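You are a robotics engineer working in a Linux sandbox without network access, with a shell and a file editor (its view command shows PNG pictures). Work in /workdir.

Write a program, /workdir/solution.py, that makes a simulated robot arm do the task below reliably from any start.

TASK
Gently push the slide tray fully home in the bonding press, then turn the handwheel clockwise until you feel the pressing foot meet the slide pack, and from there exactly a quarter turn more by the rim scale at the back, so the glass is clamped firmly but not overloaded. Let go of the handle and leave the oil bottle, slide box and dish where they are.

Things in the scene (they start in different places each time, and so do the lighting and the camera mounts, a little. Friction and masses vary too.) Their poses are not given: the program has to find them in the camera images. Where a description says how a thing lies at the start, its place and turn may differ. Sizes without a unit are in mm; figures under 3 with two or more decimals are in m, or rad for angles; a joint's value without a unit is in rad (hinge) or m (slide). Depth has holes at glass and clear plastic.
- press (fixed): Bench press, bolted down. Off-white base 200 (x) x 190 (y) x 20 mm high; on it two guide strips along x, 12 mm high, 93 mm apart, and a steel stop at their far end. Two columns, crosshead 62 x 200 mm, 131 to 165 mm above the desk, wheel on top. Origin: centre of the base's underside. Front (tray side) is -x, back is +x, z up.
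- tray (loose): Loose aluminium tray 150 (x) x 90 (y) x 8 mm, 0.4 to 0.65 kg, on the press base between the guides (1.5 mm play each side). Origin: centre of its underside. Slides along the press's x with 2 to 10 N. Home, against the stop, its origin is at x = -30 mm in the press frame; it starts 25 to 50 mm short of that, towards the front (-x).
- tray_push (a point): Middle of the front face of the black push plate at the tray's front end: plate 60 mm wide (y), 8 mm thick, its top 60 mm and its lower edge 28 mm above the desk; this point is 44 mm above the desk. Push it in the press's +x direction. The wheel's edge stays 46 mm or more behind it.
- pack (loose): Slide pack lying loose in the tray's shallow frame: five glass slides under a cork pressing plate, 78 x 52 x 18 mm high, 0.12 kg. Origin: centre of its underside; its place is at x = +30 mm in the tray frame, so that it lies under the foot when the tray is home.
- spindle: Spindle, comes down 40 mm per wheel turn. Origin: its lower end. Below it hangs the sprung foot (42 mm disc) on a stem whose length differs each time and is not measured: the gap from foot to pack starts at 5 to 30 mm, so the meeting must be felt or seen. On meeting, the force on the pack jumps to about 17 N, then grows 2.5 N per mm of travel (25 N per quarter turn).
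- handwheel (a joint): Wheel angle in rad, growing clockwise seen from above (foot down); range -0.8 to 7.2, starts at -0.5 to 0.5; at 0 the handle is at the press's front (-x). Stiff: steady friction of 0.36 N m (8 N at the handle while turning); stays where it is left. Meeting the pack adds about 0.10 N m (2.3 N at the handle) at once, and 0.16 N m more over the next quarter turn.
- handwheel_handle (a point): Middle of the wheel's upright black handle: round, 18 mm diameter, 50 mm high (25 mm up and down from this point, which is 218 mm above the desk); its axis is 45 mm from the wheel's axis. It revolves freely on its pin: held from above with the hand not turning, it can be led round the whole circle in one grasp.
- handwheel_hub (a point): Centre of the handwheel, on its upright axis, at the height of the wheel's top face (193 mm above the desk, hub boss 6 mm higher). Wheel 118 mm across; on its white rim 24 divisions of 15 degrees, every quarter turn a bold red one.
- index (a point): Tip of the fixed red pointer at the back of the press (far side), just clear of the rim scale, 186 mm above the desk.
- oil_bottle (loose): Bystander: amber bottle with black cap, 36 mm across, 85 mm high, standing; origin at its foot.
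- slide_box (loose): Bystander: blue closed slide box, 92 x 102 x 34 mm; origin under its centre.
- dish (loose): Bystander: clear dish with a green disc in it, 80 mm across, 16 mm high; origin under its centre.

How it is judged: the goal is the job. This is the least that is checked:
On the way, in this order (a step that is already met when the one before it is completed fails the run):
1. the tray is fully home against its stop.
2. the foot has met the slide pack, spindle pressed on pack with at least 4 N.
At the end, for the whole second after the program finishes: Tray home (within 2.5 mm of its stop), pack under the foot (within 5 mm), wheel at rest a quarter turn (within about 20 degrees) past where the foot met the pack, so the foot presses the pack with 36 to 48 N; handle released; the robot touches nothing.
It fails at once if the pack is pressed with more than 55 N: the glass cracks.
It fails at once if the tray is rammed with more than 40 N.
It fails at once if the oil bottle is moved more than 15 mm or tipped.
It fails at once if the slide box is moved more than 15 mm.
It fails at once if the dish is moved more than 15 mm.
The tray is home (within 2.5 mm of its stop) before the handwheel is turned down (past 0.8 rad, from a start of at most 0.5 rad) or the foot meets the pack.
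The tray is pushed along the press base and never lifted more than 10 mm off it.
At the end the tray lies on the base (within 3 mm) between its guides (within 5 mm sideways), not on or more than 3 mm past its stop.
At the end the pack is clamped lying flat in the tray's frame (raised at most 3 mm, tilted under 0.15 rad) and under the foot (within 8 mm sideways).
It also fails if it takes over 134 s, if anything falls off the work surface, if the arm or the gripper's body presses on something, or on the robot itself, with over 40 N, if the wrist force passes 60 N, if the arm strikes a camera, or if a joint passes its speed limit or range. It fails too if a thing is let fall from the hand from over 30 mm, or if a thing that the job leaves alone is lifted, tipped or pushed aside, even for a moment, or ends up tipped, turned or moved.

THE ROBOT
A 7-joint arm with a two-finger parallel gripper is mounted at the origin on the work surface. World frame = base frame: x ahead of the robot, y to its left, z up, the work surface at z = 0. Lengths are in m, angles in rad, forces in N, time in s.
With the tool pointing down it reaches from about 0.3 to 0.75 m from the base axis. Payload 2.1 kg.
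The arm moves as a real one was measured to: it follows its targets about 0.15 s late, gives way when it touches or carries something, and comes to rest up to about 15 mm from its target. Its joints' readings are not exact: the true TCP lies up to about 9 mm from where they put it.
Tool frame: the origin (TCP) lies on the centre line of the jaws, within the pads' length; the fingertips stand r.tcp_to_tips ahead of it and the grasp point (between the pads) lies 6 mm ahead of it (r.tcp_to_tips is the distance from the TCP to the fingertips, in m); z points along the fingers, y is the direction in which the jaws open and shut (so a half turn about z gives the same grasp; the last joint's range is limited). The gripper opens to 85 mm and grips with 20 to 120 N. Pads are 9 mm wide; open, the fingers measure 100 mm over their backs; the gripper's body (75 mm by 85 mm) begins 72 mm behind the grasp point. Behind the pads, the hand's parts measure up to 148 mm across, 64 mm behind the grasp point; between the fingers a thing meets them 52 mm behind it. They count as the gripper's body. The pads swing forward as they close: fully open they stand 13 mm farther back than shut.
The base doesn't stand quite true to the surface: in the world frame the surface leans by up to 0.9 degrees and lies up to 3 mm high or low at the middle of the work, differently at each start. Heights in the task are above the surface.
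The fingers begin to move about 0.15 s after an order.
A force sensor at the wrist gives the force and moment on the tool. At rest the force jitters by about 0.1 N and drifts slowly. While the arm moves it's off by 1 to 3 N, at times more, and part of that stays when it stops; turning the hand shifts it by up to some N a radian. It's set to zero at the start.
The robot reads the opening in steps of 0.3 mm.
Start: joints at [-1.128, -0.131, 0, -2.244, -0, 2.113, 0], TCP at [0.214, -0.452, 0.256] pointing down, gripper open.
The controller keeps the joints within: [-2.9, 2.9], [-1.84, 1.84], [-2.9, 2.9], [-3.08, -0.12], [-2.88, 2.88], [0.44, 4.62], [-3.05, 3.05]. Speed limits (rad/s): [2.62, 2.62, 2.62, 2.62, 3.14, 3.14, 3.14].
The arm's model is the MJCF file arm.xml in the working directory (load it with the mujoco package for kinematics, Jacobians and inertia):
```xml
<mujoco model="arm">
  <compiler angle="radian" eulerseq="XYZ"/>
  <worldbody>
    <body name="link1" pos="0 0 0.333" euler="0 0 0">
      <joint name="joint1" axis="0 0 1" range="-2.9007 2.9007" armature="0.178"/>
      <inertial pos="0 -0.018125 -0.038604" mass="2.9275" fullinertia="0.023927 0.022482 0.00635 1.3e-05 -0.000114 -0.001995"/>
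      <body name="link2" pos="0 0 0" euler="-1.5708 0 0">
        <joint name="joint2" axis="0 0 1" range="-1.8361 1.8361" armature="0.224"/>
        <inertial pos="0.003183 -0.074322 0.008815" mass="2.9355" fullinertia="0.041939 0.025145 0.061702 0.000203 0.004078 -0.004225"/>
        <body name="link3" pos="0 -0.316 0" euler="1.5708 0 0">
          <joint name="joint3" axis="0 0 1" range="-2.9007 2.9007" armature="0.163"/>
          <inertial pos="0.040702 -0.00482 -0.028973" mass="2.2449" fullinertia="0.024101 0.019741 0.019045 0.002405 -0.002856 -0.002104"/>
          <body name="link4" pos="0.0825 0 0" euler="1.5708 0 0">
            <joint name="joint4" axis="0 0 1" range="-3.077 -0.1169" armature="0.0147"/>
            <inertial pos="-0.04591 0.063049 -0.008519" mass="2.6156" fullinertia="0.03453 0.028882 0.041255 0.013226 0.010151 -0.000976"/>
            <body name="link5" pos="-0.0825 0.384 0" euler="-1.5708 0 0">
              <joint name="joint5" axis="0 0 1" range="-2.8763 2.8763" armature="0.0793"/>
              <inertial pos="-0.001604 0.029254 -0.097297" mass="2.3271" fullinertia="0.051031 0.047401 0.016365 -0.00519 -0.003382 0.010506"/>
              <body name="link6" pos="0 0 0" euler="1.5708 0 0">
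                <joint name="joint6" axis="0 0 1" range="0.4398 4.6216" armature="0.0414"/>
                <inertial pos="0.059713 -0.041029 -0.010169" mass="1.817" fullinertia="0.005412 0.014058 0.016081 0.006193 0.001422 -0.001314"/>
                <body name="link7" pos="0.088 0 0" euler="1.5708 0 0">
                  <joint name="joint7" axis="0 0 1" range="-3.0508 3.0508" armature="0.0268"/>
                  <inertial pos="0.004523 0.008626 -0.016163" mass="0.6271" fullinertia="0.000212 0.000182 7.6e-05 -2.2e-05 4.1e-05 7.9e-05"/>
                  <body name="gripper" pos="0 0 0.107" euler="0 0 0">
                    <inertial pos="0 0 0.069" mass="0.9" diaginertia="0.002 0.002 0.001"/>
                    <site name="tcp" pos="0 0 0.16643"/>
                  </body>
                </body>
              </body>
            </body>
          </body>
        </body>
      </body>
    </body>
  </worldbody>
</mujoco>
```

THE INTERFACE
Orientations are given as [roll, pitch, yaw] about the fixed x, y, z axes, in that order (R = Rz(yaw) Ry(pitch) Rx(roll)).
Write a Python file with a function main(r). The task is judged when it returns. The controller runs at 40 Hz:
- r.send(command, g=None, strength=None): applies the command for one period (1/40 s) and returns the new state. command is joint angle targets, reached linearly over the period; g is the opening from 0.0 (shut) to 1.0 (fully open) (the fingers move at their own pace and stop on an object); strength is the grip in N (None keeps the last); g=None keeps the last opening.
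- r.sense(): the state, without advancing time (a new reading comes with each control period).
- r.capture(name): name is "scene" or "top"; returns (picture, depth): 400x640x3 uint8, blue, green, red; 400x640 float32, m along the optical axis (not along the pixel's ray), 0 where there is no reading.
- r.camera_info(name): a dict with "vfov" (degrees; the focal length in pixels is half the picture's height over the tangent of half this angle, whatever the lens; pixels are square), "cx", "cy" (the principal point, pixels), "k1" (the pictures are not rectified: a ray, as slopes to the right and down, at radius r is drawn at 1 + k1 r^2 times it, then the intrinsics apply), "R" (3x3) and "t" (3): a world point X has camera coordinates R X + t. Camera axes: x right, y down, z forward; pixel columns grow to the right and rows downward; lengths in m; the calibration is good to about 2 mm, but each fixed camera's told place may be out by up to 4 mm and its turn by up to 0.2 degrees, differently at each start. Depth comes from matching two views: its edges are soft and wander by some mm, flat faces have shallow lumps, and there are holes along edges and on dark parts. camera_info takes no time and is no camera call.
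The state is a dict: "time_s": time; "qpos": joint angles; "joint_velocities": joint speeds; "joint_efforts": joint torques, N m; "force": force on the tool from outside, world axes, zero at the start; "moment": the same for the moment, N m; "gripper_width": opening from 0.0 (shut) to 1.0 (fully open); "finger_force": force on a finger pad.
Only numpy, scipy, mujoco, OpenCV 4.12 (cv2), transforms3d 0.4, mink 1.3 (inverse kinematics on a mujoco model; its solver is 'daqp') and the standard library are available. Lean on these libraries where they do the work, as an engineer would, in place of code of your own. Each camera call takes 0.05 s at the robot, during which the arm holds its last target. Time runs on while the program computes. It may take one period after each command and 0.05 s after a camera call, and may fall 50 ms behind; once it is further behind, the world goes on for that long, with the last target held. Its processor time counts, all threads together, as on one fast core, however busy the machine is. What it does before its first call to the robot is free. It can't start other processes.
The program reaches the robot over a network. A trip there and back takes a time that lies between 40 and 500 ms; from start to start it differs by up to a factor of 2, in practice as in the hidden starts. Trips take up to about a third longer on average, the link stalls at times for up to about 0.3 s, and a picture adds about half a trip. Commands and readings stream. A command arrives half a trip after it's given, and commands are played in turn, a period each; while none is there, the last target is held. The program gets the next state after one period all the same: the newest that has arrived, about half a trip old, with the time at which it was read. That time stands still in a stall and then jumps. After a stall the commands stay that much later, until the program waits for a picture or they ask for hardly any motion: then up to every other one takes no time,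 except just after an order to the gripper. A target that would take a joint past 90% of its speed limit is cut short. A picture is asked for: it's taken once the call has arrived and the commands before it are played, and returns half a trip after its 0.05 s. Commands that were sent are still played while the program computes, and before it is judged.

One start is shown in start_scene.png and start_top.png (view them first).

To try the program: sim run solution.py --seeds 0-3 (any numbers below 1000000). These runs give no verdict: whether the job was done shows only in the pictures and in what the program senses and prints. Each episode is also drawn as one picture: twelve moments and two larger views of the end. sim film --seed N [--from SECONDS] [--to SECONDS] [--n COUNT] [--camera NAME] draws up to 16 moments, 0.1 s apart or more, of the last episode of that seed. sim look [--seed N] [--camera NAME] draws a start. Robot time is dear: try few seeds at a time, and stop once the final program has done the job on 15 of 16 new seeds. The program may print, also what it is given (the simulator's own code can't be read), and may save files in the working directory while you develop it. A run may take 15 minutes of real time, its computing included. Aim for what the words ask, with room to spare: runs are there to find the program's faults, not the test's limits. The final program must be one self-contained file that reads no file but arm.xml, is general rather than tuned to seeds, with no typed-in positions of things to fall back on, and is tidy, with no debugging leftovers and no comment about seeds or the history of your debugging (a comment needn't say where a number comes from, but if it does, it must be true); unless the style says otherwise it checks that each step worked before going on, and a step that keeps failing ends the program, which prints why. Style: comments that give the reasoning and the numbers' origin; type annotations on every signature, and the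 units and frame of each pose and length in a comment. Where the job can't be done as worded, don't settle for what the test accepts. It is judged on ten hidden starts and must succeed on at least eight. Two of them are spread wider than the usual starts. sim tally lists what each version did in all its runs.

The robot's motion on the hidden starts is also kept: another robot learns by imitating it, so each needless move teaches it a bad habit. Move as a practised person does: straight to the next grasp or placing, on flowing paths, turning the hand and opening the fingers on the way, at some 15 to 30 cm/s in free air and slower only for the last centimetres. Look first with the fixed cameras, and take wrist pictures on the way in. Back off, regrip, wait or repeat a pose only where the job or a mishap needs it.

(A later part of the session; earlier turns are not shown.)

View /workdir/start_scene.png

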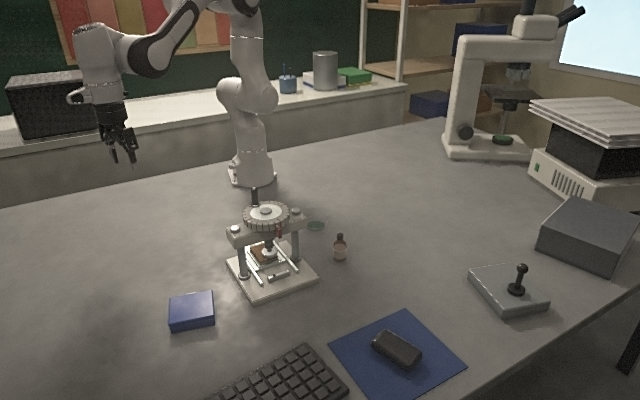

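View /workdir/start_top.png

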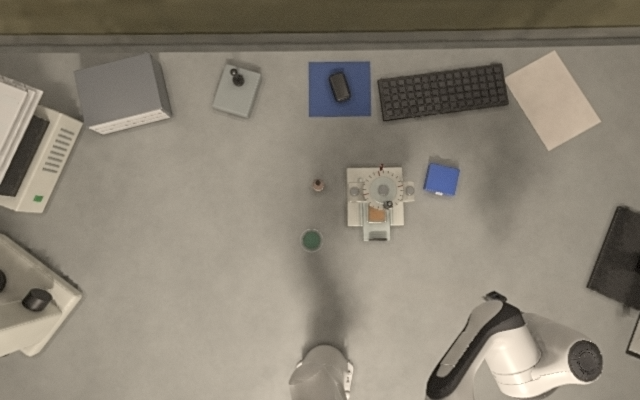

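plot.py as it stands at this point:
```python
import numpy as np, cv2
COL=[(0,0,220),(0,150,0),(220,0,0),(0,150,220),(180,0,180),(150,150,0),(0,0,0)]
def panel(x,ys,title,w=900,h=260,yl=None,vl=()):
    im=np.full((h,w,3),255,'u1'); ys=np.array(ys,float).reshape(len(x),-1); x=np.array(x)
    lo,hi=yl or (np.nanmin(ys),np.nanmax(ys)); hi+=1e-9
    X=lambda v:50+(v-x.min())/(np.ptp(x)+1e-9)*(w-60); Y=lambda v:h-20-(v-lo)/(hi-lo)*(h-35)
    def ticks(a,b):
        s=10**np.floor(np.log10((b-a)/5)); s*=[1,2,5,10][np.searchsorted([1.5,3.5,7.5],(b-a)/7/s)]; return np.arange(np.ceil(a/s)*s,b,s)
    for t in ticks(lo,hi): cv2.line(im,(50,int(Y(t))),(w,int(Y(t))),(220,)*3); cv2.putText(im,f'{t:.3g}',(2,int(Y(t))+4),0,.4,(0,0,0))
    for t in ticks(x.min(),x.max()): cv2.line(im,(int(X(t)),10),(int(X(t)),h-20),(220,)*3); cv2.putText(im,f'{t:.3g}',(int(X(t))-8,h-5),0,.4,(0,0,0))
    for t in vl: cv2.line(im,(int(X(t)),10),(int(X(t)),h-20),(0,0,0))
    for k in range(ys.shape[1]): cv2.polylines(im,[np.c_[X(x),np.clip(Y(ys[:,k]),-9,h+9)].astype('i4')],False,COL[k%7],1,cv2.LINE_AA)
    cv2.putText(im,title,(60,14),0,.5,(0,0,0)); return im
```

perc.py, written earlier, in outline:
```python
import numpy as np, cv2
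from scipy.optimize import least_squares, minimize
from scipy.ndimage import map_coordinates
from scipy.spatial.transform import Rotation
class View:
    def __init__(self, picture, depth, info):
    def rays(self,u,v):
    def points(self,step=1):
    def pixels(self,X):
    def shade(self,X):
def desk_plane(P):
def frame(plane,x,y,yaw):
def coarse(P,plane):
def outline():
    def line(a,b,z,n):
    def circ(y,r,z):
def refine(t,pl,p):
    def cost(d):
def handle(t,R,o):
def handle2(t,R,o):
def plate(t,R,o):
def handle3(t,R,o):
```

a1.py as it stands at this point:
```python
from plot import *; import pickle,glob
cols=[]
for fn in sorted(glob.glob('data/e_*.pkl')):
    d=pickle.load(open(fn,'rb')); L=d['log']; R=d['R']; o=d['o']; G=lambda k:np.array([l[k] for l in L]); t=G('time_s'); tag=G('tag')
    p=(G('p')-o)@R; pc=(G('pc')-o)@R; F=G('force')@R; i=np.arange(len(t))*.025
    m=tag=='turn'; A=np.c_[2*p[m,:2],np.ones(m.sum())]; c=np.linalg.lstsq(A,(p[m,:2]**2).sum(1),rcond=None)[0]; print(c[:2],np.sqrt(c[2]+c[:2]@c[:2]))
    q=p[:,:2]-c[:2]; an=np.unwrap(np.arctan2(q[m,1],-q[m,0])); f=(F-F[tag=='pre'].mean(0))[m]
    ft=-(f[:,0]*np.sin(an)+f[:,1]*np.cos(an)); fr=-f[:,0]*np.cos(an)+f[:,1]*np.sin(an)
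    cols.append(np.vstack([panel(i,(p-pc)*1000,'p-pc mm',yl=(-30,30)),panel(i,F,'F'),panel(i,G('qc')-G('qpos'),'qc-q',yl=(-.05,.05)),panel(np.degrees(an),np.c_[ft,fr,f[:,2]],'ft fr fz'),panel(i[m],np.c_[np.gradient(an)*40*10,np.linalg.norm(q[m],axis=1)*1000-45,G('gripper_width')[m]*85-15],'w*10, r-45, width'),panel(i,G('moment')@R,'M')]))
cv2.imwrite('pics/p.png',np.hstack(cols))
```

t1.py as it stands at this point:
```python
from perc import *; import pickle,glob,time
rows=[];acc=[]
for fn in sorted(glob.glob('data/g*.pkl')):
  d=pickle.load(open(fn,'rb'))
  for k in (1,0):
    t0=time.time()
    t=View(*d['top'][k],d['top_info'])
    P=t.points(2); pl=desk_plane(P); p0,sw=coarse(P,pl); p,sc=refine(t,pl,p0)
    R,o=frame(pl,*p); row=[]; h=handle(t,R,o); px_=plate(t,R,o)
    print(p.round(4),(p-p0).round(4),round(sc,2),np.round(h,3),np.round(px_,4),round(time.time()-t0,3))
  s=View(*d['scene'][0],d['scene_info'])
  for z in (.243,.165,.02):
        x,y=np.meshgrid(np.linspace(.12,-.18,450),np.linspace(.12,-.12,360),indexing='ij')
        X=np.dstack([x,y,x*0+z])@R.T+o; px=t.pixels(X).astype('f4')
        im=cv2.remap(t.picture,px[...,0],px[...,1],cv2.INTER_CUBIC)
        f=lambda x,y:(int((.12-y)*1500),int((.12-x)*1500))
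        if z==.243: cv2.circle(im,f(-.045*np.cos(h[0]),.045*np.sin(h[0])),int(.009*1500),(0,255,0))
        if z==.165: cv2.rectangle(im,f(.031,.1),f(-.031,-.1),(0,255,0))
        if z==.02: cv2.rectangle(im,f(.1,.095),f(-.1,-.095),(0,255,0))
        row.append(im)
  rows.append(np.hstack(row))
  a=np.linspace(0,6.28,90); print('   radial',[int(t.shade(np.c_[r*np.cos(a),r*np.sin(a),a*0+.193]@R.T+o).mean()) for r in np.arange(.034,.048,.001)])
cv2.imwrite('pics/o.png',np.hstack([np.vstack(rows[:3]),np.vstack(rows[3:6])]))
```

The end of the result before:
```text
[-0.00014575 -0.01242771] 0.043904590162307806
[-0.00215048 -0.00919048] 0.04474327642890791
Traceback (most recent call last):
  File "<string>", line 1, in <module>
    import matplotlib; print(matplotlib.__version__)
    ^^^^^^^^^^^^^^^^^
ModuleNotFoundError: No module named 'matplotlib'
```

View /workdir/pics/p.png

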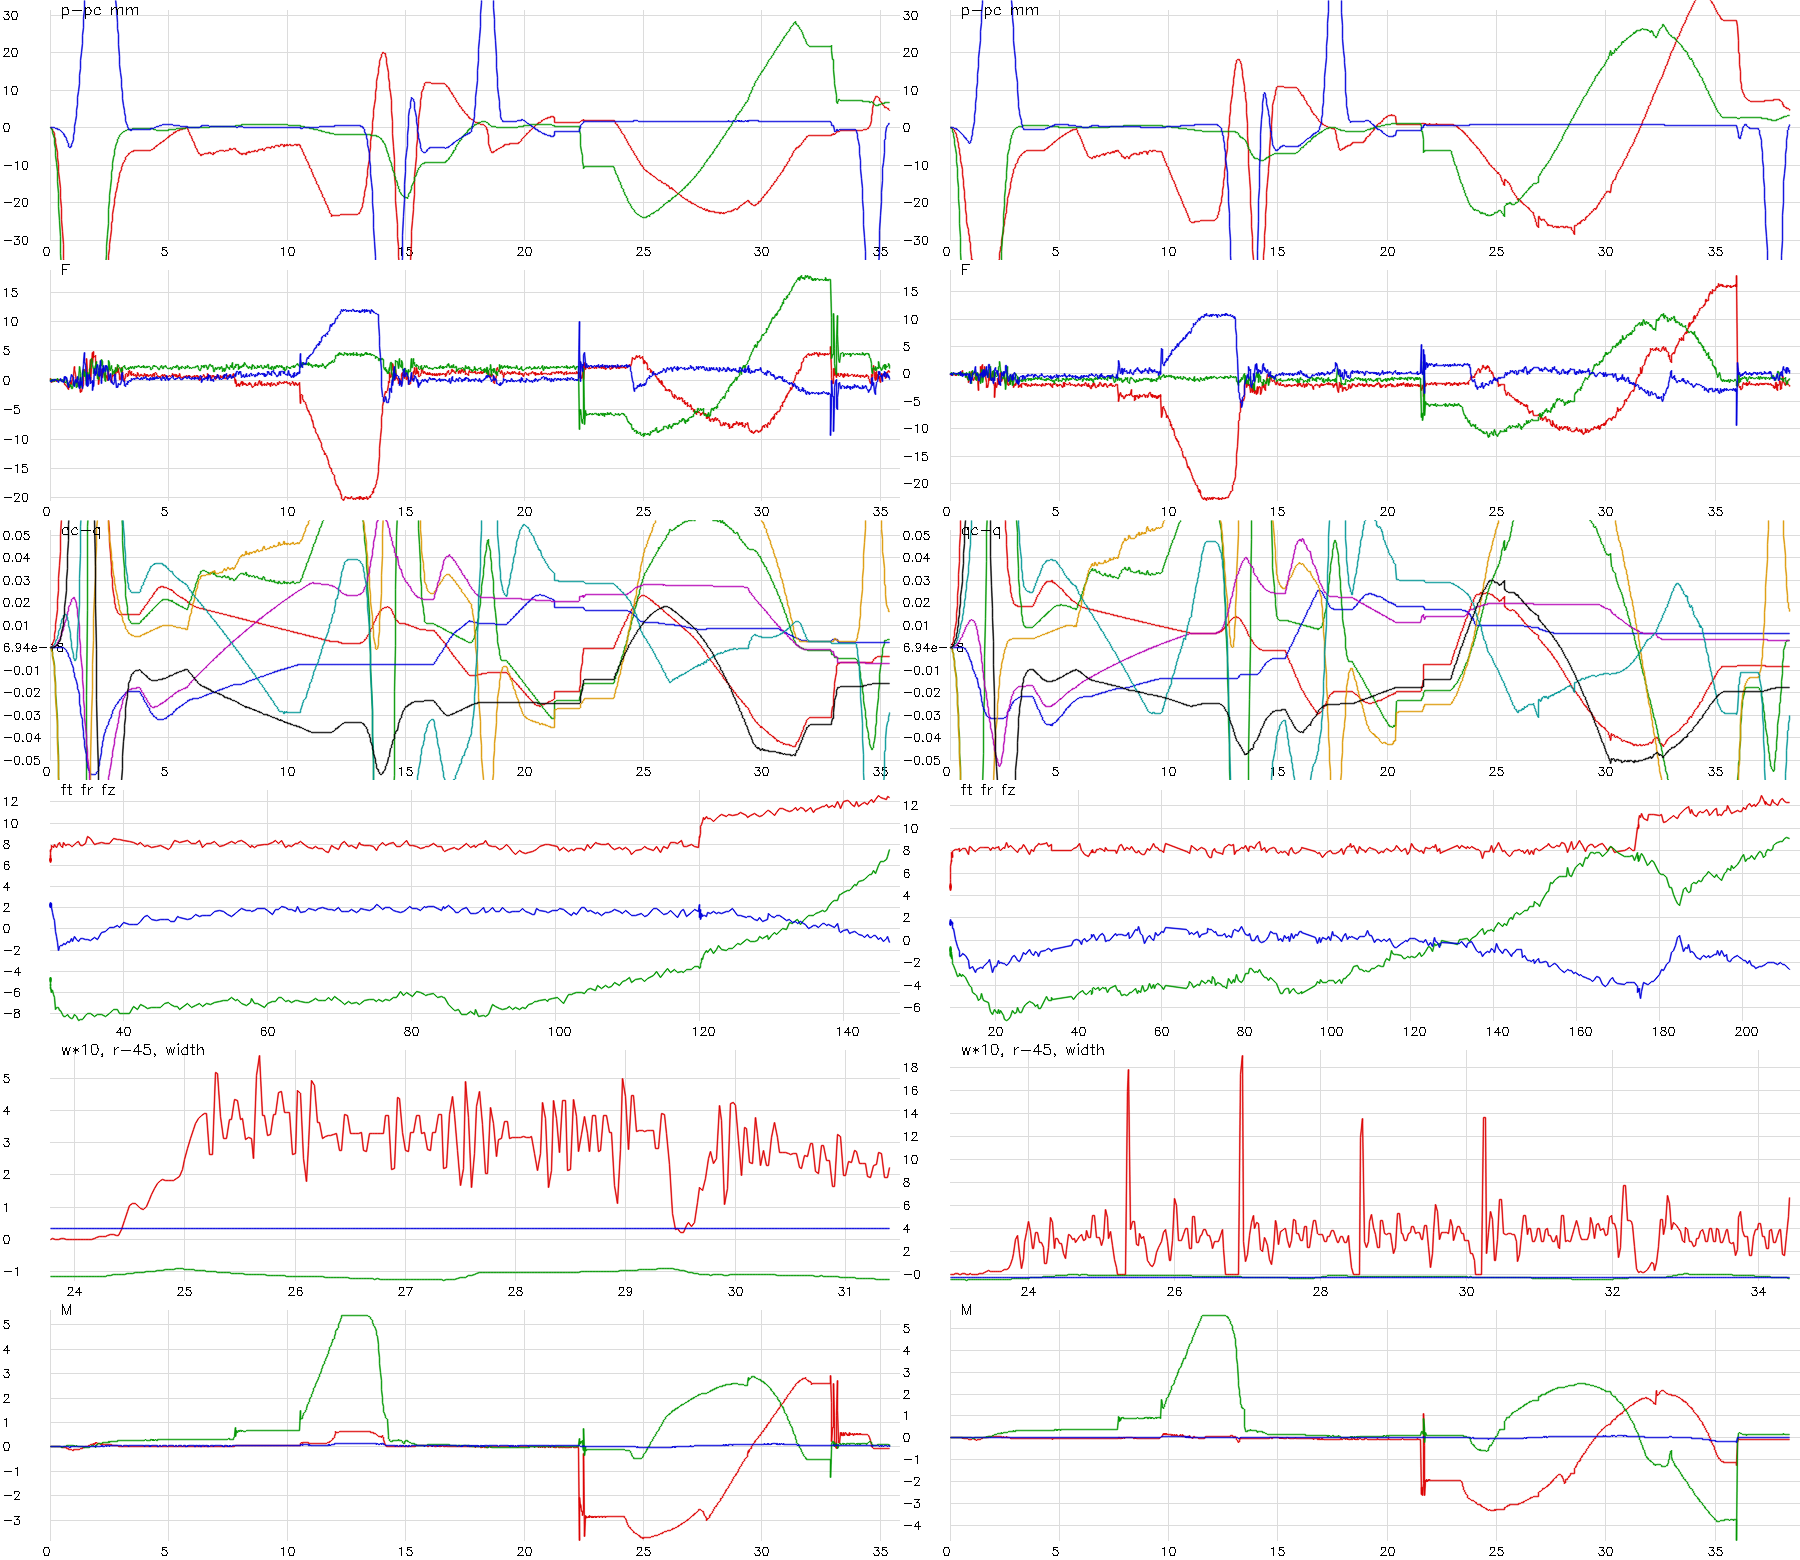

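```bash
cd /workdir; cat > a2.py <<'E'
from plot import *; import pickle,glob,mujoco
from scipy.optimize import least_squares
np.set_printoptions(precision=3,suppress=True,linewidth=170)
m=mujoco.MjModel.from_xml_path('arm.xml'); D=mujoco.MjData(m)
cols=[]
for fn in sorted(glob.glob('data/e_*.pkl')):
    d=pickle.load(open(fn,'rb')); L=d['log']; G=lambda k:np.array([l[k] for l in L]); t=G('time_s'); tag=G('tag')
    k=tag=='turn'; Rt=G('R'); F=G('force')-G('force')[tag=='pre'].mean(0); M=G('moment')-G('moment')[tag=='pre'].mean(0)
    Ft=np.einsum('nij,ni->nj',Rt,F); Mt=np.einsum('nij,ni->nj',Rt,M)
    print('offset xy mm',np.linalg.lstsq(np.c_[Ft[k,1],-Ft[k,0],np.ones(k.sum())],Mt[k,2],rcond=None)[0]*1000, 'lever',np.polyfit(Ft[k,0],Mt[k,1],1),np.polyfit(Ft[k,1],Mt[k,0],1),'ff',G('finger_force')[k].mean())
    q=G('qpos'); qd=G('joint_velocities'); qc=G('qc'); tau=G('joint_efforts'); J=[];g=[];MM=[]
    for a,b in zip(q,qd):
        D.qpos[:]=a; D.qvel[:]=b; mujoco.mj_forward(m,D); j=np.zeros((6,7)); mujoco.mj_jacSite(m,D,j[:3],j[3:],0); J.append(j); g.append(D.qfrc_bias.copy())
        x=np.zeros((7,7)); mujoco.mj_fullM(m,x,D.qM) if hasattr(D,'qM') else mujoco.mj_fullM(m,D,x); MM.append(x)
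    J=np.array(J); g=np.array(g); MM=np.array(MM)
    n=np.argmax(tag=='up'); i=np.arange(len(t))*.025
    print('t-i',(t-i)[::60])
    ext=np.einsum('nij,ni->nj',J[:,:3],G('force'))
    cols.append(np.vstack([panel(i,np.c_[(tau-g)[:,j],-ext[:,j],(qc-q)[:,j]*40,np.clip(qd[:,j]*20,-1,1)],f'j{j+1} tau-g, -ext, 40e, qd',h=220,yl=(-4,4)) for j in range(7)]))
    pickle.dump(dict(t=t,q=q,qd=qd,qc=qc,tau=tau,J=J,g=g,M=MM,F=G('force'),Mo=G('moment'),tag=tag),open(fn.replace('e_','id_'),'wb'))
cv2.imwrite('pics/p.png',np.hstack(cols))
E
python a2.py
```

View /workdir/pics/p.png

```text
offset xy mm [ 0.375 -5.397 -1.832] lever [ 0.265 -0.245] [-0.252 -0.791] ff 81.86256249339026
Traceback (most recent call last):
  File "/workdir/a2.py", line 14, in <module>
    x=np.zeros((7,7)); mujoco.mj_fullM(m,x,D.qM) if hasattr(D,'qM') else mujoco.mj_fullM(m,D,x); MM.append(x)
                       ~~~~~~~~~~~~~~~^^^^^^^^^^
TypeError: mj_fullM(): incompatible function arguments. The following argument types are supported:
    1. (m: mujoco._structs.MjModel, d: mujoco._structs.MjData, dst: typing.Annotated[numpy.typing.NDArray[numpy.float64], "[m, n]", "flags.writeable", "flags.c_contiguous"]) -> None

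Invoked with: <mujoco._structs.MjModel object at 0x7f7dd4889670>, array([[0., 0., 0., 0., 0., 0., 0.],
       [0., 0., 0., 0., 0., 0., 0.],
       [0., 0., 0., 0., 0., 0., 0.],
       [0., 0., 0., 0., 0., 0., 0.],
       [0., 0., 0., 0., 0., 0., 0.],
       [0., 0., 0., 0., 0., 0., 0.],
       [0., 0., 0., 0., 0., 0., 0.]]), array([ 1.407,  2.195, -0.013,  1.478, -0.014,  1.249,  1.15 , -0.017, -0.968, -0.016,  0.114,  0.017,  0.017, -0.006,  0.021,  0.11 ,  0.003,  0.188, -0.002, -0.125,
       -0.002,  0.028,  0.   ,  0.001, -0.001, -0.003, -0.001, -0.003])
```

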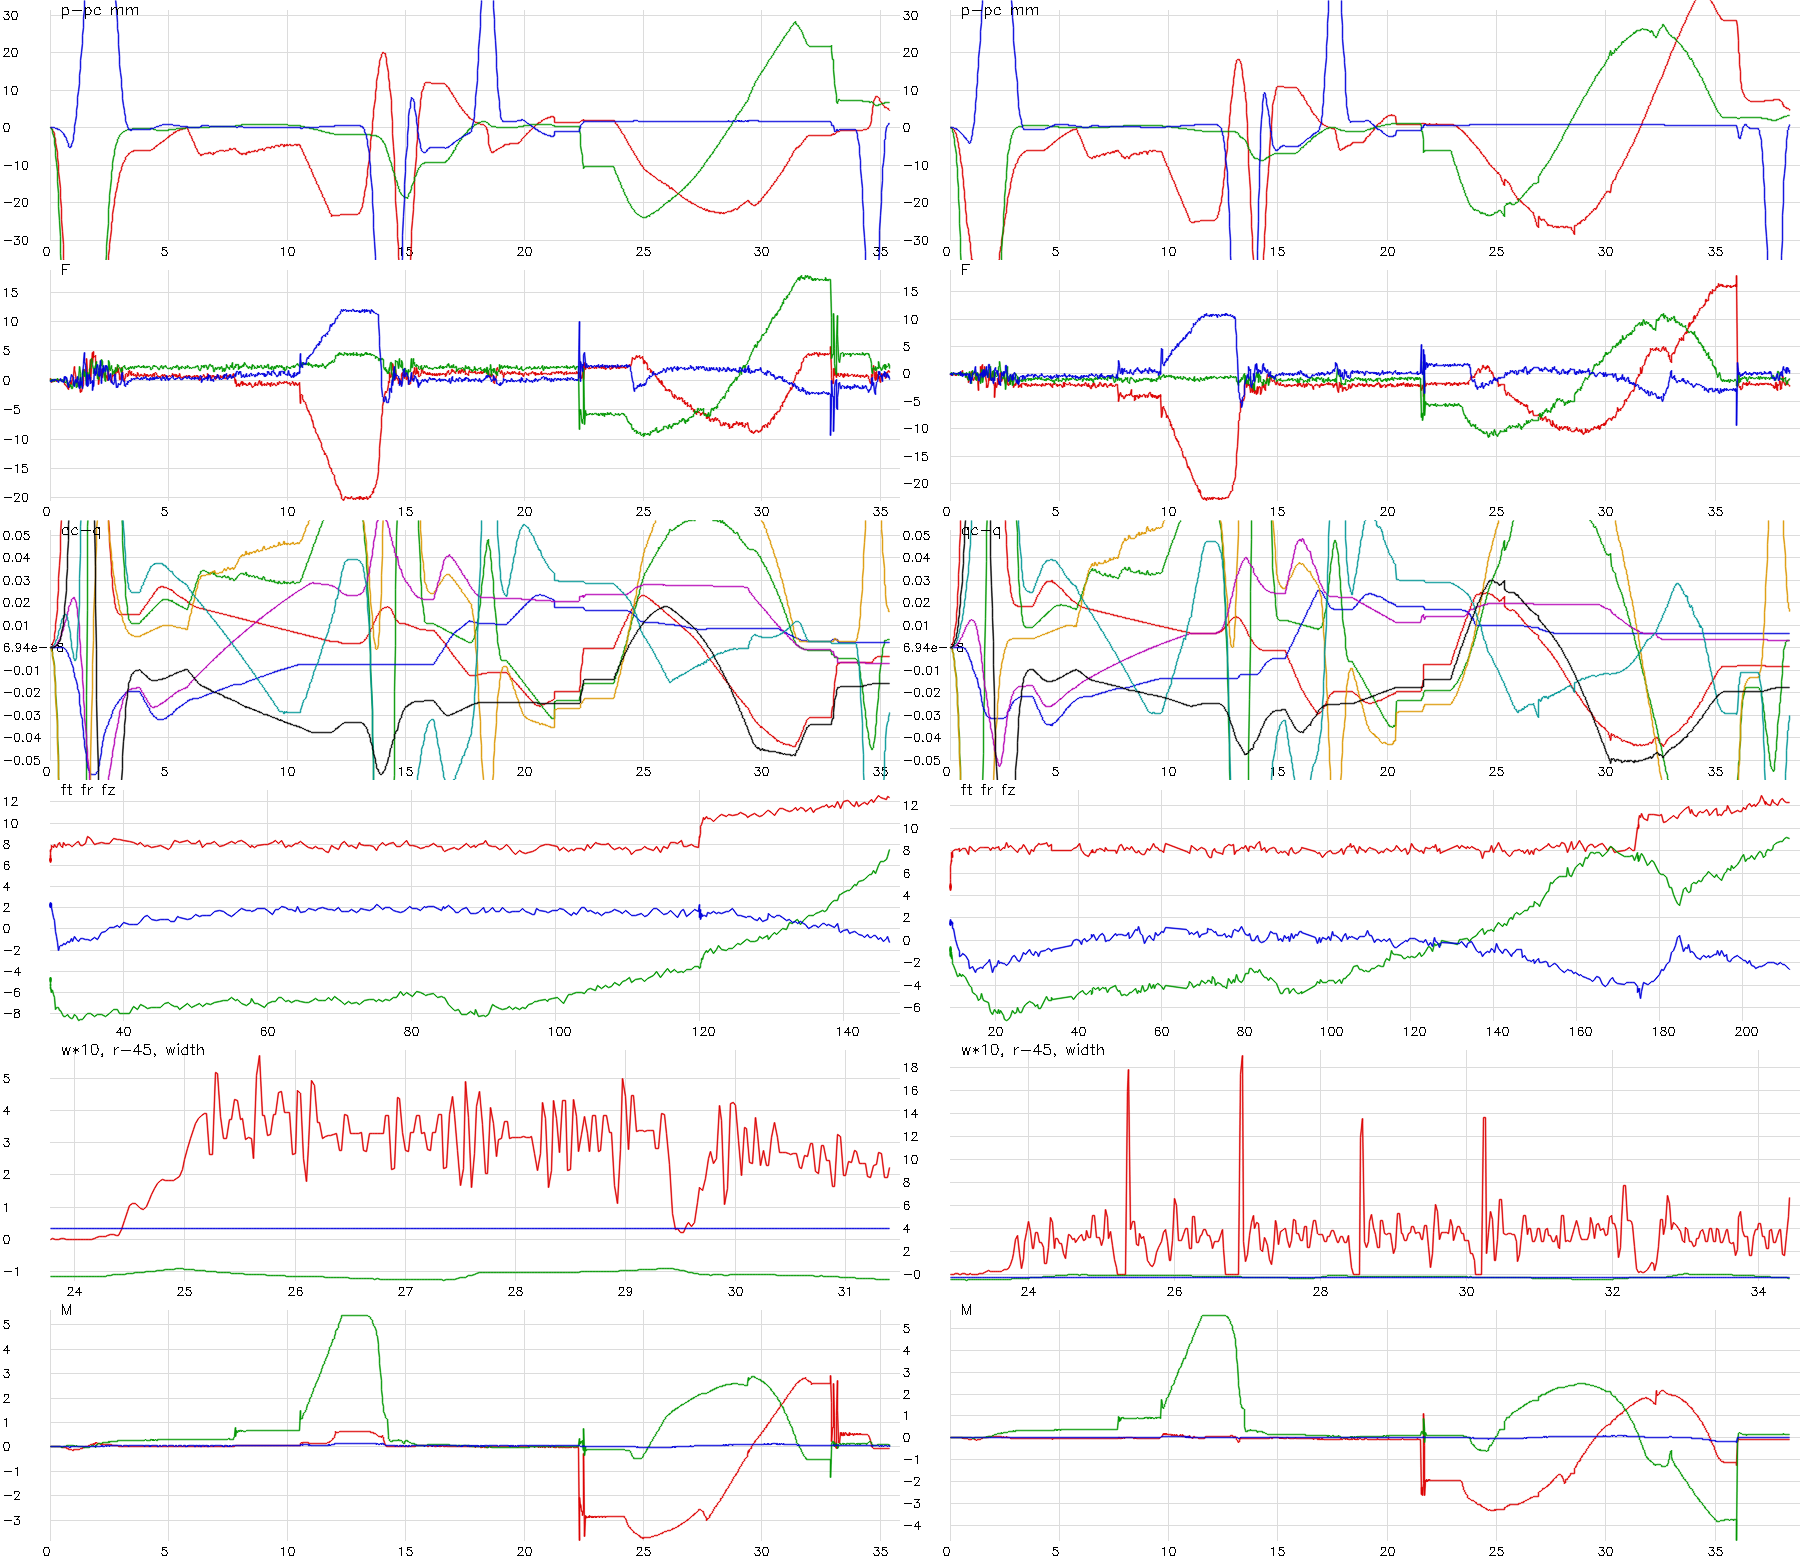

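```bash
cd /workdir; sed -i "s/mujoco.mj_fullM(m,x,D.qM) if hasattr(D,'qM') else //" a2.py; python a2.py
```

View /workdir/pics/p.png

```text
offset xy mm [ 0.375 -5.397 -1.832] lever [ 0.265 -0.245] [-0.252 -0.791] ff 81.86256249339026
t-i [0.392 0.4   0.392 0.392 0.392 0.375 0.367 0.4   0.375 0.942 0.942 0.942 0.917 0.933 0.942 1.5   1.5   1.508 1.508 1.492 1.492 1.5   2.025 2.05 ]
offset xy mm [ 0.204 -5.112 -6.777] lever [ 0.253 -0.264] [-0.255 -0.647] ff 80.85987900353796
t-i [0.467 0.475 0.483 0.483 0.475 0.467 0.45  0.483 0.458 1.067 1.083 1.05  1.092 1.075 1.733 1.558 1.733 1.742 1.717 1.65  1.75  1.75  1.742 1.742 2.383 2.408]
```

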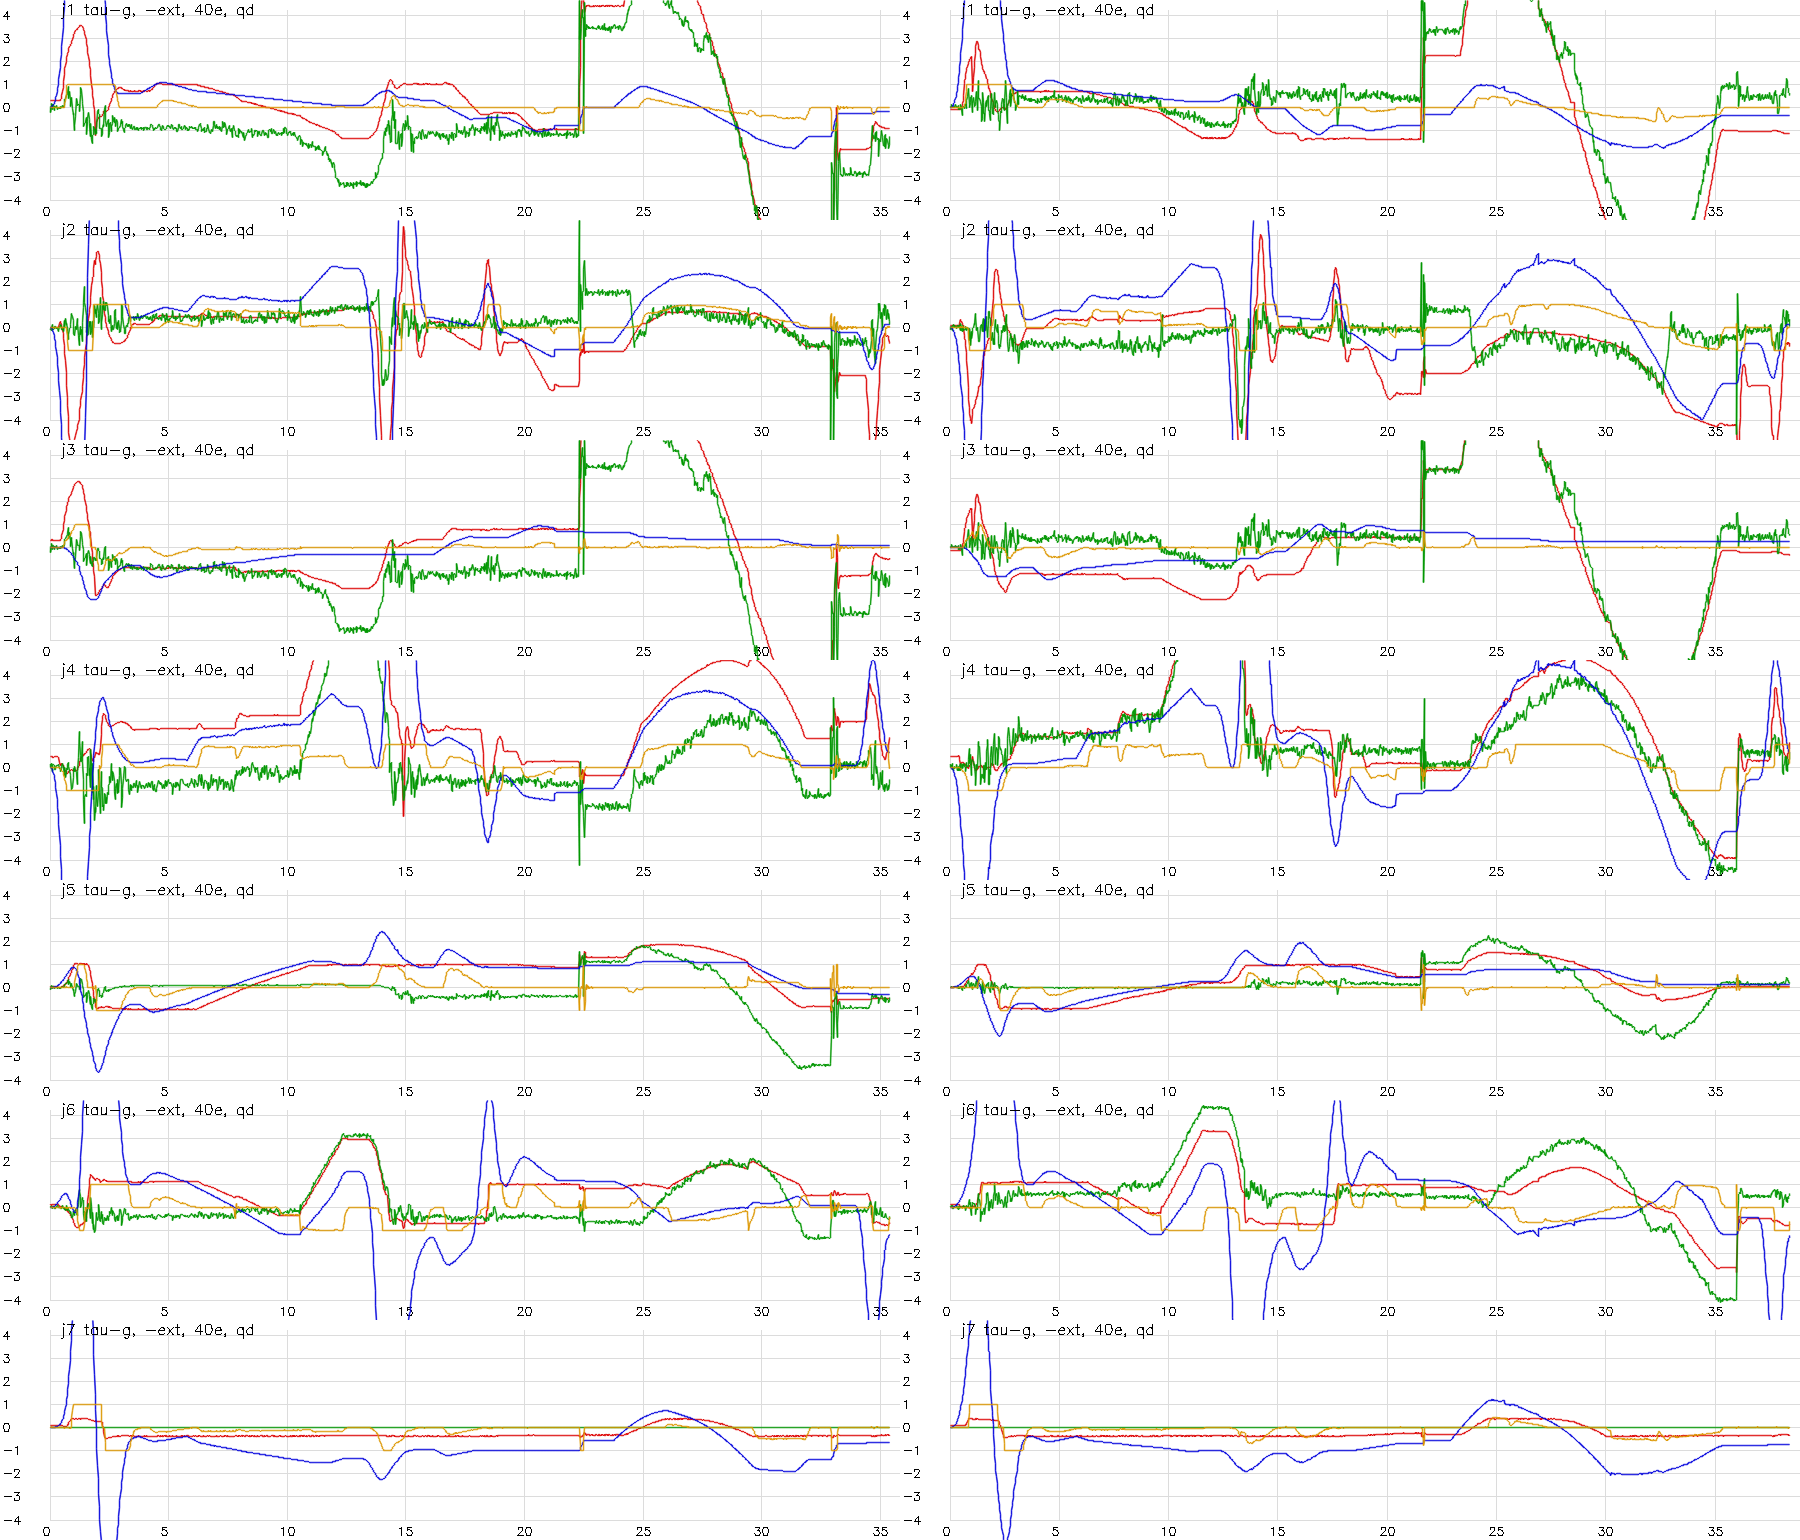

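```bash
cd /workdir; cat > a3.py <<'E'
import numpy as np,pickle,glob,cv2
from scipy.optimize import least_squares
np.set_printoptions(precision=3,suppress=True,linewidth=170)
for fn in sorted(glob.glob('data/id_*.pkl')):
    d=pickle.load(open(fn,'rb')); n=np.argmax(d['tag']=='up'); 
    dt=d['t']-np.arange(len(d['t']))*.025
    for seg in (np.arange(40,n),np.nonzero(d['tag']=='turn')[0]):
      J=d['J'][seg]; q=d['q'][seg]; qd=d['qd'][seg]; y=(d['tau']-d['g'])[seg]; t=d['t'][seg]-np.median(dt[seg])
      def res(x):
        qc=np.array([np.interp(t-x[0],np.arange(len(d['t']))*.025,c) for c in d['qc'].T]).T; e=qc-q
        w=np.einsum('nij,nj->ni',J,e)*np.repeat(x[15:17],3)-np.einsum('nij,nj->ni',J,qd)*np.repeat(x[17:19],3)
        return (e*x[1:8]-qd*x[8:15]+np.einsum('nij,ni->nj',J,w)+x[19:26]-y).ravel()
      r=least_squares(res,[.3,40,30,50,25,35,25,10,4,6,5,5,3,2,1,750,15,37,2]+[0]*7,loss='soft_l1',f_scale=.05); x=r.x
      print(x[0],x[1:8],x[8:15],x[15:19],x[19:],r.fun.std())
    free=np.isin(d['tag'],['go','settle','up']); qdd=np.gradient(d['qd'],axis=0)*40
    y=d['tau']-d['g']-np.einsum('nij,nj->ni',d['M'],qdd)
    for j in range(7):
        a=free&(d['qd'][:,j]>.01)&(d['qd'][:,j]<.3); b=free&(d['qd'][:,j]<-.01)&(d['qd'][:,j]>-.3)
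        print(j+1,np.round([np.median(y[a,j]),np.median(y[b,j])],2),a.sum(),b.sum())
from perc import View
ims=[]
for fn in sorted(glob.glob('data/e_*.pkl')):
    d=pickle.load(open(fn,'rb')); row=[]
    for k in ('push','pre','end'):
        v=View(*d['caps'][k],d['si']); u,w=v.pixels(d['o']+[0,0,.2]).astype(int); row.append(cv2.resize(v.picture[w-70:w+70,u-55:u+55],None,fx=5,fy=5,interpolation=cv2.INTER_CUBIC))
    ims.append(np.hstack(row))
cv2.imwrite('pics/o.png',np.vstack(ims))
E
python a3.py
```

View /workdir/pics/o.png

```text
0.3830587780963439 [106.476  41.285  -4.903  66.279  41.934  24.778   3.225] [ 13.616   6.361 -20.174  13.162   5.257   3.19   -0.01 ] [243.974   4.373  14.297   0.966] [-1.056  0.158 -0.932  0.34  -0.121 -0.025 -0.23 ] 0.29265559874505404
0.33195368520531887 [ 69.22   67.846 101.169  13.592 -30.011  52.467  20.064] [ 21.235  16.196 -11.686  11.024 -68.982  -5.643  11.401] [581.549   0.908   6.695  -9.054] [-0.809  0.439 -1.332 -0.532  0.828 -1.199  0.126] 0.21263144185504185
1 [ 1.   -0.94] 81 27
2 [ 0.56 -2.65] 89 25
3 [ 0.84 -0.89] 58 91
4 [1.68 0.24] 130 102
5 [ 0.98 -0.93] 147 93
6 [ 1.01 -0.69] 158 120
7 [ 0.34 -0.37] 21 110
0.44824854709737555 [113.283  42.852 -19.529  59.769  45.981  27.397   1.994] [ 14.546   5.568 -12.004  12.121   4.576   3.536  -0.898] [261.56   -0.366  17.317   0.757] [-1.221 -0.    -1.337  0.139 -0.168 -0.046 -0.342] 0.2435829712346726
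0.5117064861778668 [ 45.512  60.631 154.808   9.061 -44.737  43.971  28.842] [-29.813  22.656 -12.704   7.895 -74.065 -17.507  14.729] [521.716 -12.994  22.261 -16.381] [-0.423 -0.01  -1.238  0.356  1.303 -0.226  0.206] 0.28465739869504725
1 [ 0.7  -1.37] 85 18
2 [ 0.41 -2.9 ] 79 48
3 [ 0.44 -1.16] 69 83
4 [1.63 0.16] 81 138
5 [ 0.98 -0.92] 99 71
6 [ 0.99 -0.71] 170 103
7 [ 0.35 -0.37] 36 142
```

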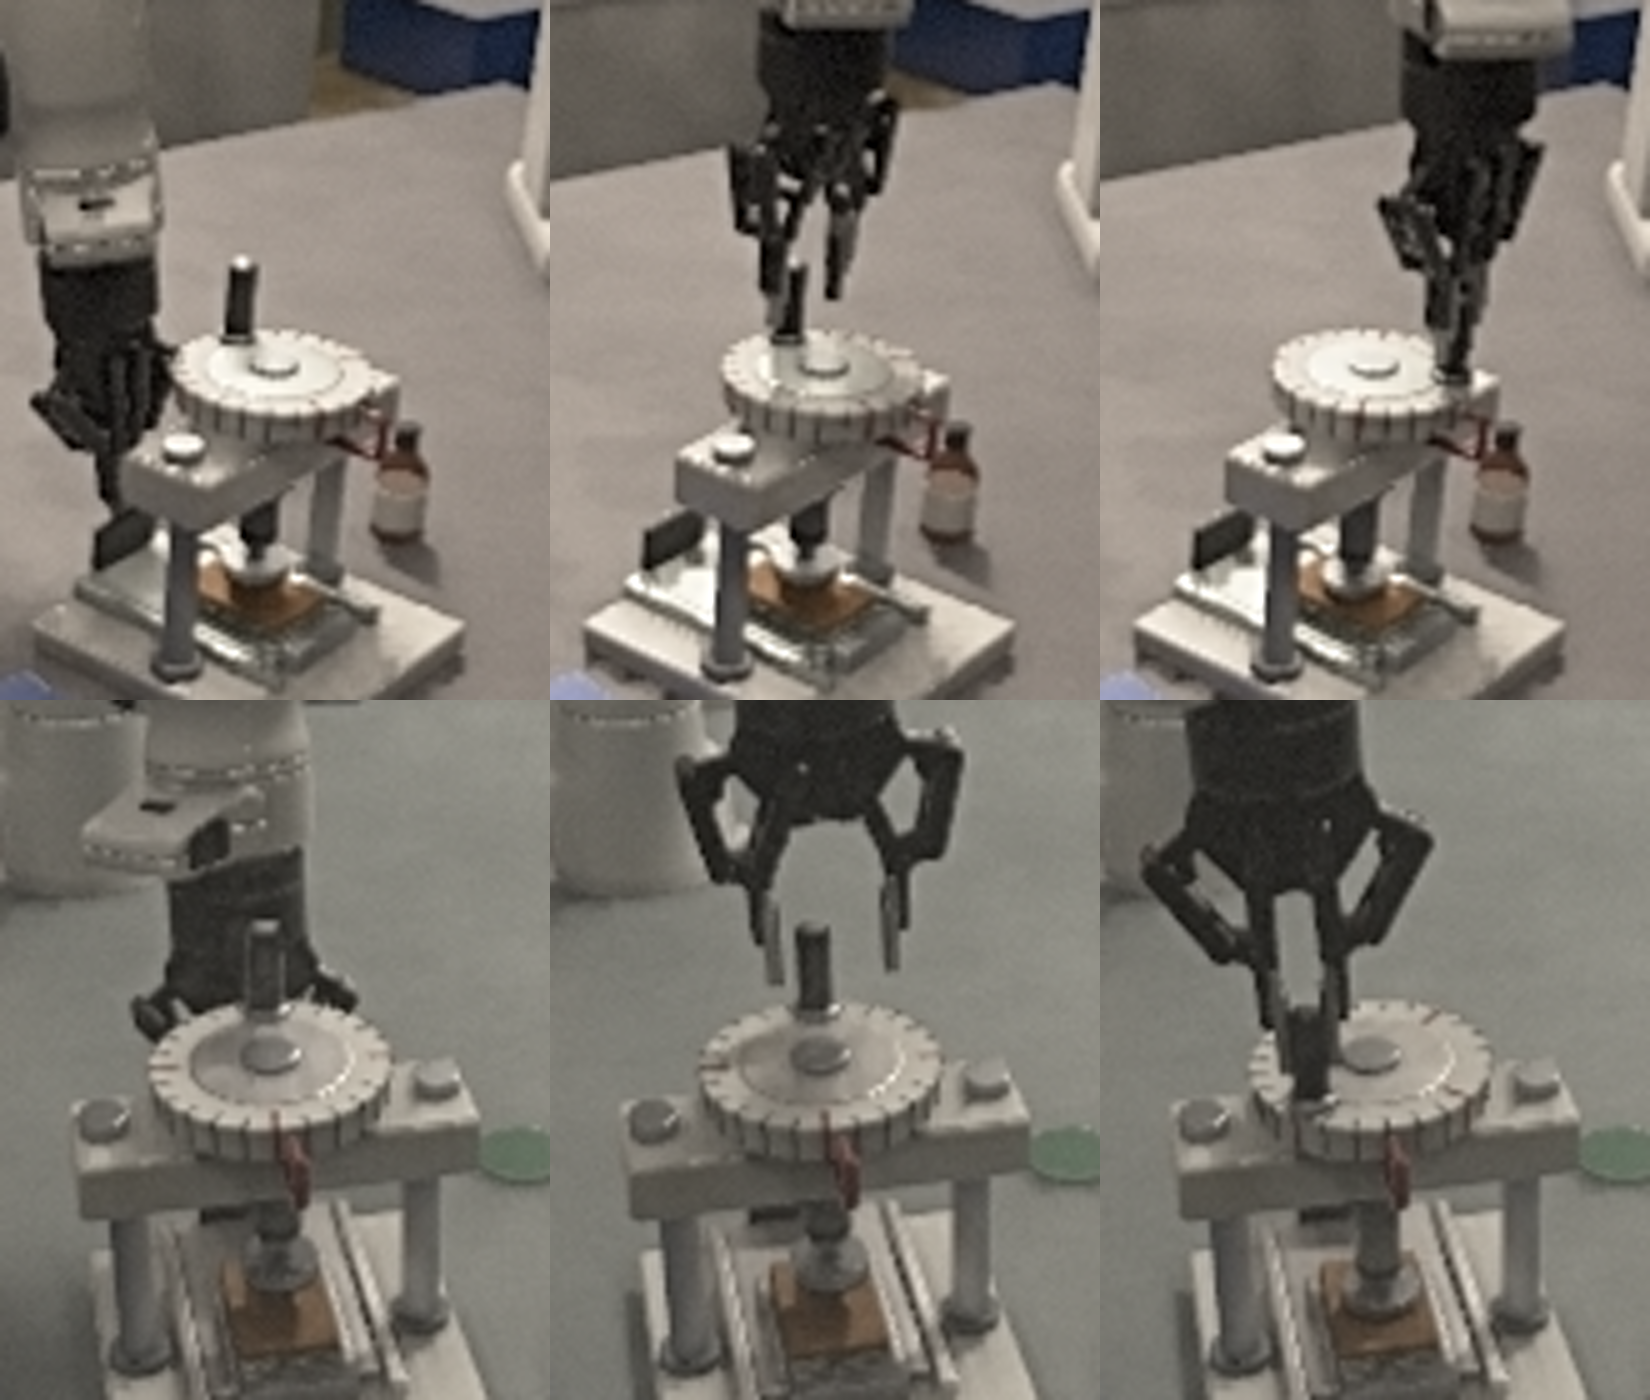

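```bash
cd /workdir; cat > a4.py <<'E'
import numpy as np,pickle,glob,cv2
from scipy.optimize import least_squares
np.set_printoptions(precision=3,suppress=True,linewidth=190)
for fn in sorted(glob.glob('data/id_*.pkl')):
    d=pickle.load(open(fn,'rb')); n=np.argmax(d['tag']=='up'); Z=np.array([l['R'][:,2] for l in pickle.load(open(fn.replace('id_','e_'),'rb'))['log']])
    dt=d['t']-np.arange(len(d['t']))*.025
    for seg in (np.arange(20,n-45),np.nonzero(d['tag']=='turn')[0]):
      J0=d['J'][seg]; q=d['q'][seg]; qd=d['qd'][seg]; y=(d['tau']-d['g'])[seg]; t=d['t'][seg]-np.median(dt[seg])
      def res(x):
        J=J0.copy(); J[:,:3]+=np.cross(J0[:,3:],-x[26]*Z[seg][:,:,None],axis=1)
        qc=np.array([np.interp(t-x[0],np.arange(len(d['t']))*.025,c) for c in d['qc'].T]).T; e=qc-q
        w=np.einsum('nij,nj->ni',J,e)*np.repeat(x[15:17],3)-np.einsum('nij,nj->ni',J,qd)*np.repeat(x[17:19],3)
        return (e*x[1:8]-qd*x[8:15]+np.einsum('nij,ni->nj',J,w)+x[19:26]-y).ravel()
      x0=[.3,40,30,50,25,35,25,10,4,6,5,5,3,2,1,750,15,37,2]+[0]*7+[.166]
      r=least_squares(res,x0,loss='soft_l1',f_scale=.05,x_scale='jac'); x=r.x
      print(x[0],x[1:8],x[8:15],x[15:19],x[19:],r.fun.reshape(-1,7).std(0))
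E
python a4.py
```

```text
0.37970860037597953 [42.945 29.554 40.402 24.197 34.348 24.662  9.335] [ 6.704  7.024 -7.979  6.803  4.44   2.836  1.375] [691.293  15.02   49.711   2.43 ] [-0.16   0.276 -0.21   0.365 -0.002  0.022  0.055  0.163] [0.123 0.206 0.127 0.125 0.035 0.052 0.035]
0.42007819742625646 [41.42  29.356 46.146 24.964 33.802 24.156  9.478] [6.19  6.139 4.315 6.449 1.9   1.238 0.725] [745.991  15.899  34.061   2.083] [-0.182  0.422 -0.099  0.12   0.024  0.011  0.082  0.165] [0.017 0.011 0.016 0.013 0.009 0.027 0.009]
0.46544326395992736 [38.357 28.464 54.951 23.067 34.695 25.379  9.761] [6.005 6.632 4.128 6.591 3.741 2.543 1.23 ] [724.116  14.453  43.232   2.148] [-0.194  0.157 -0.097  0.163 -0.014 -0.001  0.053  0.164] [0.212 0.05  0.165 0.088 0.022 0.022 0.012]
0.590513962135593 [20.586 28.996 44.786 25.541 34.498 23.995 10.275] [-17.696   8.1   -21.225  11.243   2.235   0.857   1.571] [673.824  14.649 -10.72    0.895] [0.194 0.02  0.266 0.279 0.071 0.027 0.094 0.163] [0.314 0.099 0.232 0.159 0.028 0.029 0.016]
```

```bash
cd /workdir; cat > a5.py <<'E'
import numpy as np,pickle,glob
from plot import *
np.set_printoptions(precision=3,suppress=True,linewidth=190)
Kq=np.array([40,30,50,25,35,25,10.]);Kx=np.repeat([750,15.],3)
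cols=[]
for fn in sorted(glob.glob('data/id_*.pkl')):
    d=pickle.load(open(fn,'rb')); Z=np.array([l['R'][:,2] for l in pickle.load(open(fn.replace('id_','e_'),'rb'))['log']])
    J=d['J'].copy(); J[:,:3]+=np.cross(J[:,3:],-.16643*Z[:,:,None],axis=1); e=d['qc']-d['q']
    s=e*Kq+np.einsum('nij,ni->nj',J,np.einsum('nij,nj->ni',J,e)*Kx)
    for tg in ('pushed','pre','close','end'):
        i=np.nonzero(d['tag']==tg)[0][-1]; print(tg,(d['tau']-d['g']-s)[i], d['g'][i])
    free=np.isin(d['tag'],['go','settle','up']); qdd=np.gradient(d['qd'],d['t']+np.arange(len(e))*1e-7,axis=0)
    y=d['tau']-d['g']-np.einsum('nij,nj->ni',d['M'],qdd)
    for j in range(7):
        k=free&(abs(d['qd'][:,j])>.01)&(abs(qdd).max(1)<6); v=d['qd'][k,j]
        A=np.c_[np.sign(v),v,v*0+1,d['g'][k,j]*(j in(1,3))]; w=np.ones(len(v))
        for _ in range(20): c=np.linalg.lstsq(A*w[:,None],y[k,j]*w,rcond=None)[0]; w=1/np.sqrt(abs(A@c-y[k,j])+.03)
        print(j+1,c,np.median(abs(A@c-y[k,j])))
E
python a5.py
```

```text
pushed [-0.152  0.279 -0.123  0.271 -0.012  0.028  0.073] [  0.    -29.224   0.092  16.607   0.408   2.72   -0.009]
pre [-0.192  0.404 -0.16   0.141  0.009  0.041  0.094] [  0.    -34.787   0.111  23.039   0.676   2.381   0.   ]
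close [-0.193  0.41  -0.162  0.131  0.008  0.003  0.074] [ -0.    -34.56    0.108  23.07    0.676   2.392   0.   ]
end [-0.164  0.4   -0.068  0.122  0.027  0.086  0.081] [ -0.    -41.954   0.464  23.542   0.73    2.424  -0.001]
1 [0.971 0.295 0.032 0.   ] 0.02102475292310957
2 [ 1.544  0.003 -1.055 -0.004] 0.09865041941103114
3 [ 0.819  2.238 -0.028  0.   ] 0.01921344346248477
4 [ 0.717  0.262  1.053 -0.004] 0.0713137713606721
5 [ 0.966 -0.293  0.02   0.   ] 0.015187202687359791
6 [ 0.88  -0.071  0.205  0.   ] 0.054859746655184005
7 [ 0.348  0.037 -0.023  0.   ] 0.008163320057379797
pushed [-0.295  0.132 -0.243  0.09  -0.019  0.015  0.071] [  0.    -31.958   0.134  17.681   0.422   2.734  -0.009]
pre [-0.329  0.165 -0.257  0.056  0.01   0.014  0.085] [ -0.    -37.08    0.172  23.327   0.699   2.41   -0.   ]
close [-0.333  0.156 -0.257  0.046 -0.001 -0.007  0.078] [ -0.    -36.939   0.175  23.34    0.699   2.416  -0.001]
end [-0.219  0.209 -0.088  0.076  0.013 -0.005  0.061] [  0.    -42.679   0.46   23.734   0.729   2.546  -0.004]
1 [ 1.029  0.477 -0.329  0.   ] 0.023540237368435635
2 [ 1.584 -0.106 -0.823  0.012] 0.17246299630296713
3 [ 0.749  3.422 -0.36   0.   ] 0.031002161501783587
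4 [ 0.764  0.339  3.37  -0.105] 0.05350155709596642
5 [ 0.949 -0.112  0.026  0.   ] 0.010064299209650407
6 [ 0.883 -0.129  0.183  0.   ] 0.035127785744675954
7 [ 0.361  0.011 -0.013  0.   ] 0.005738657983807627
```

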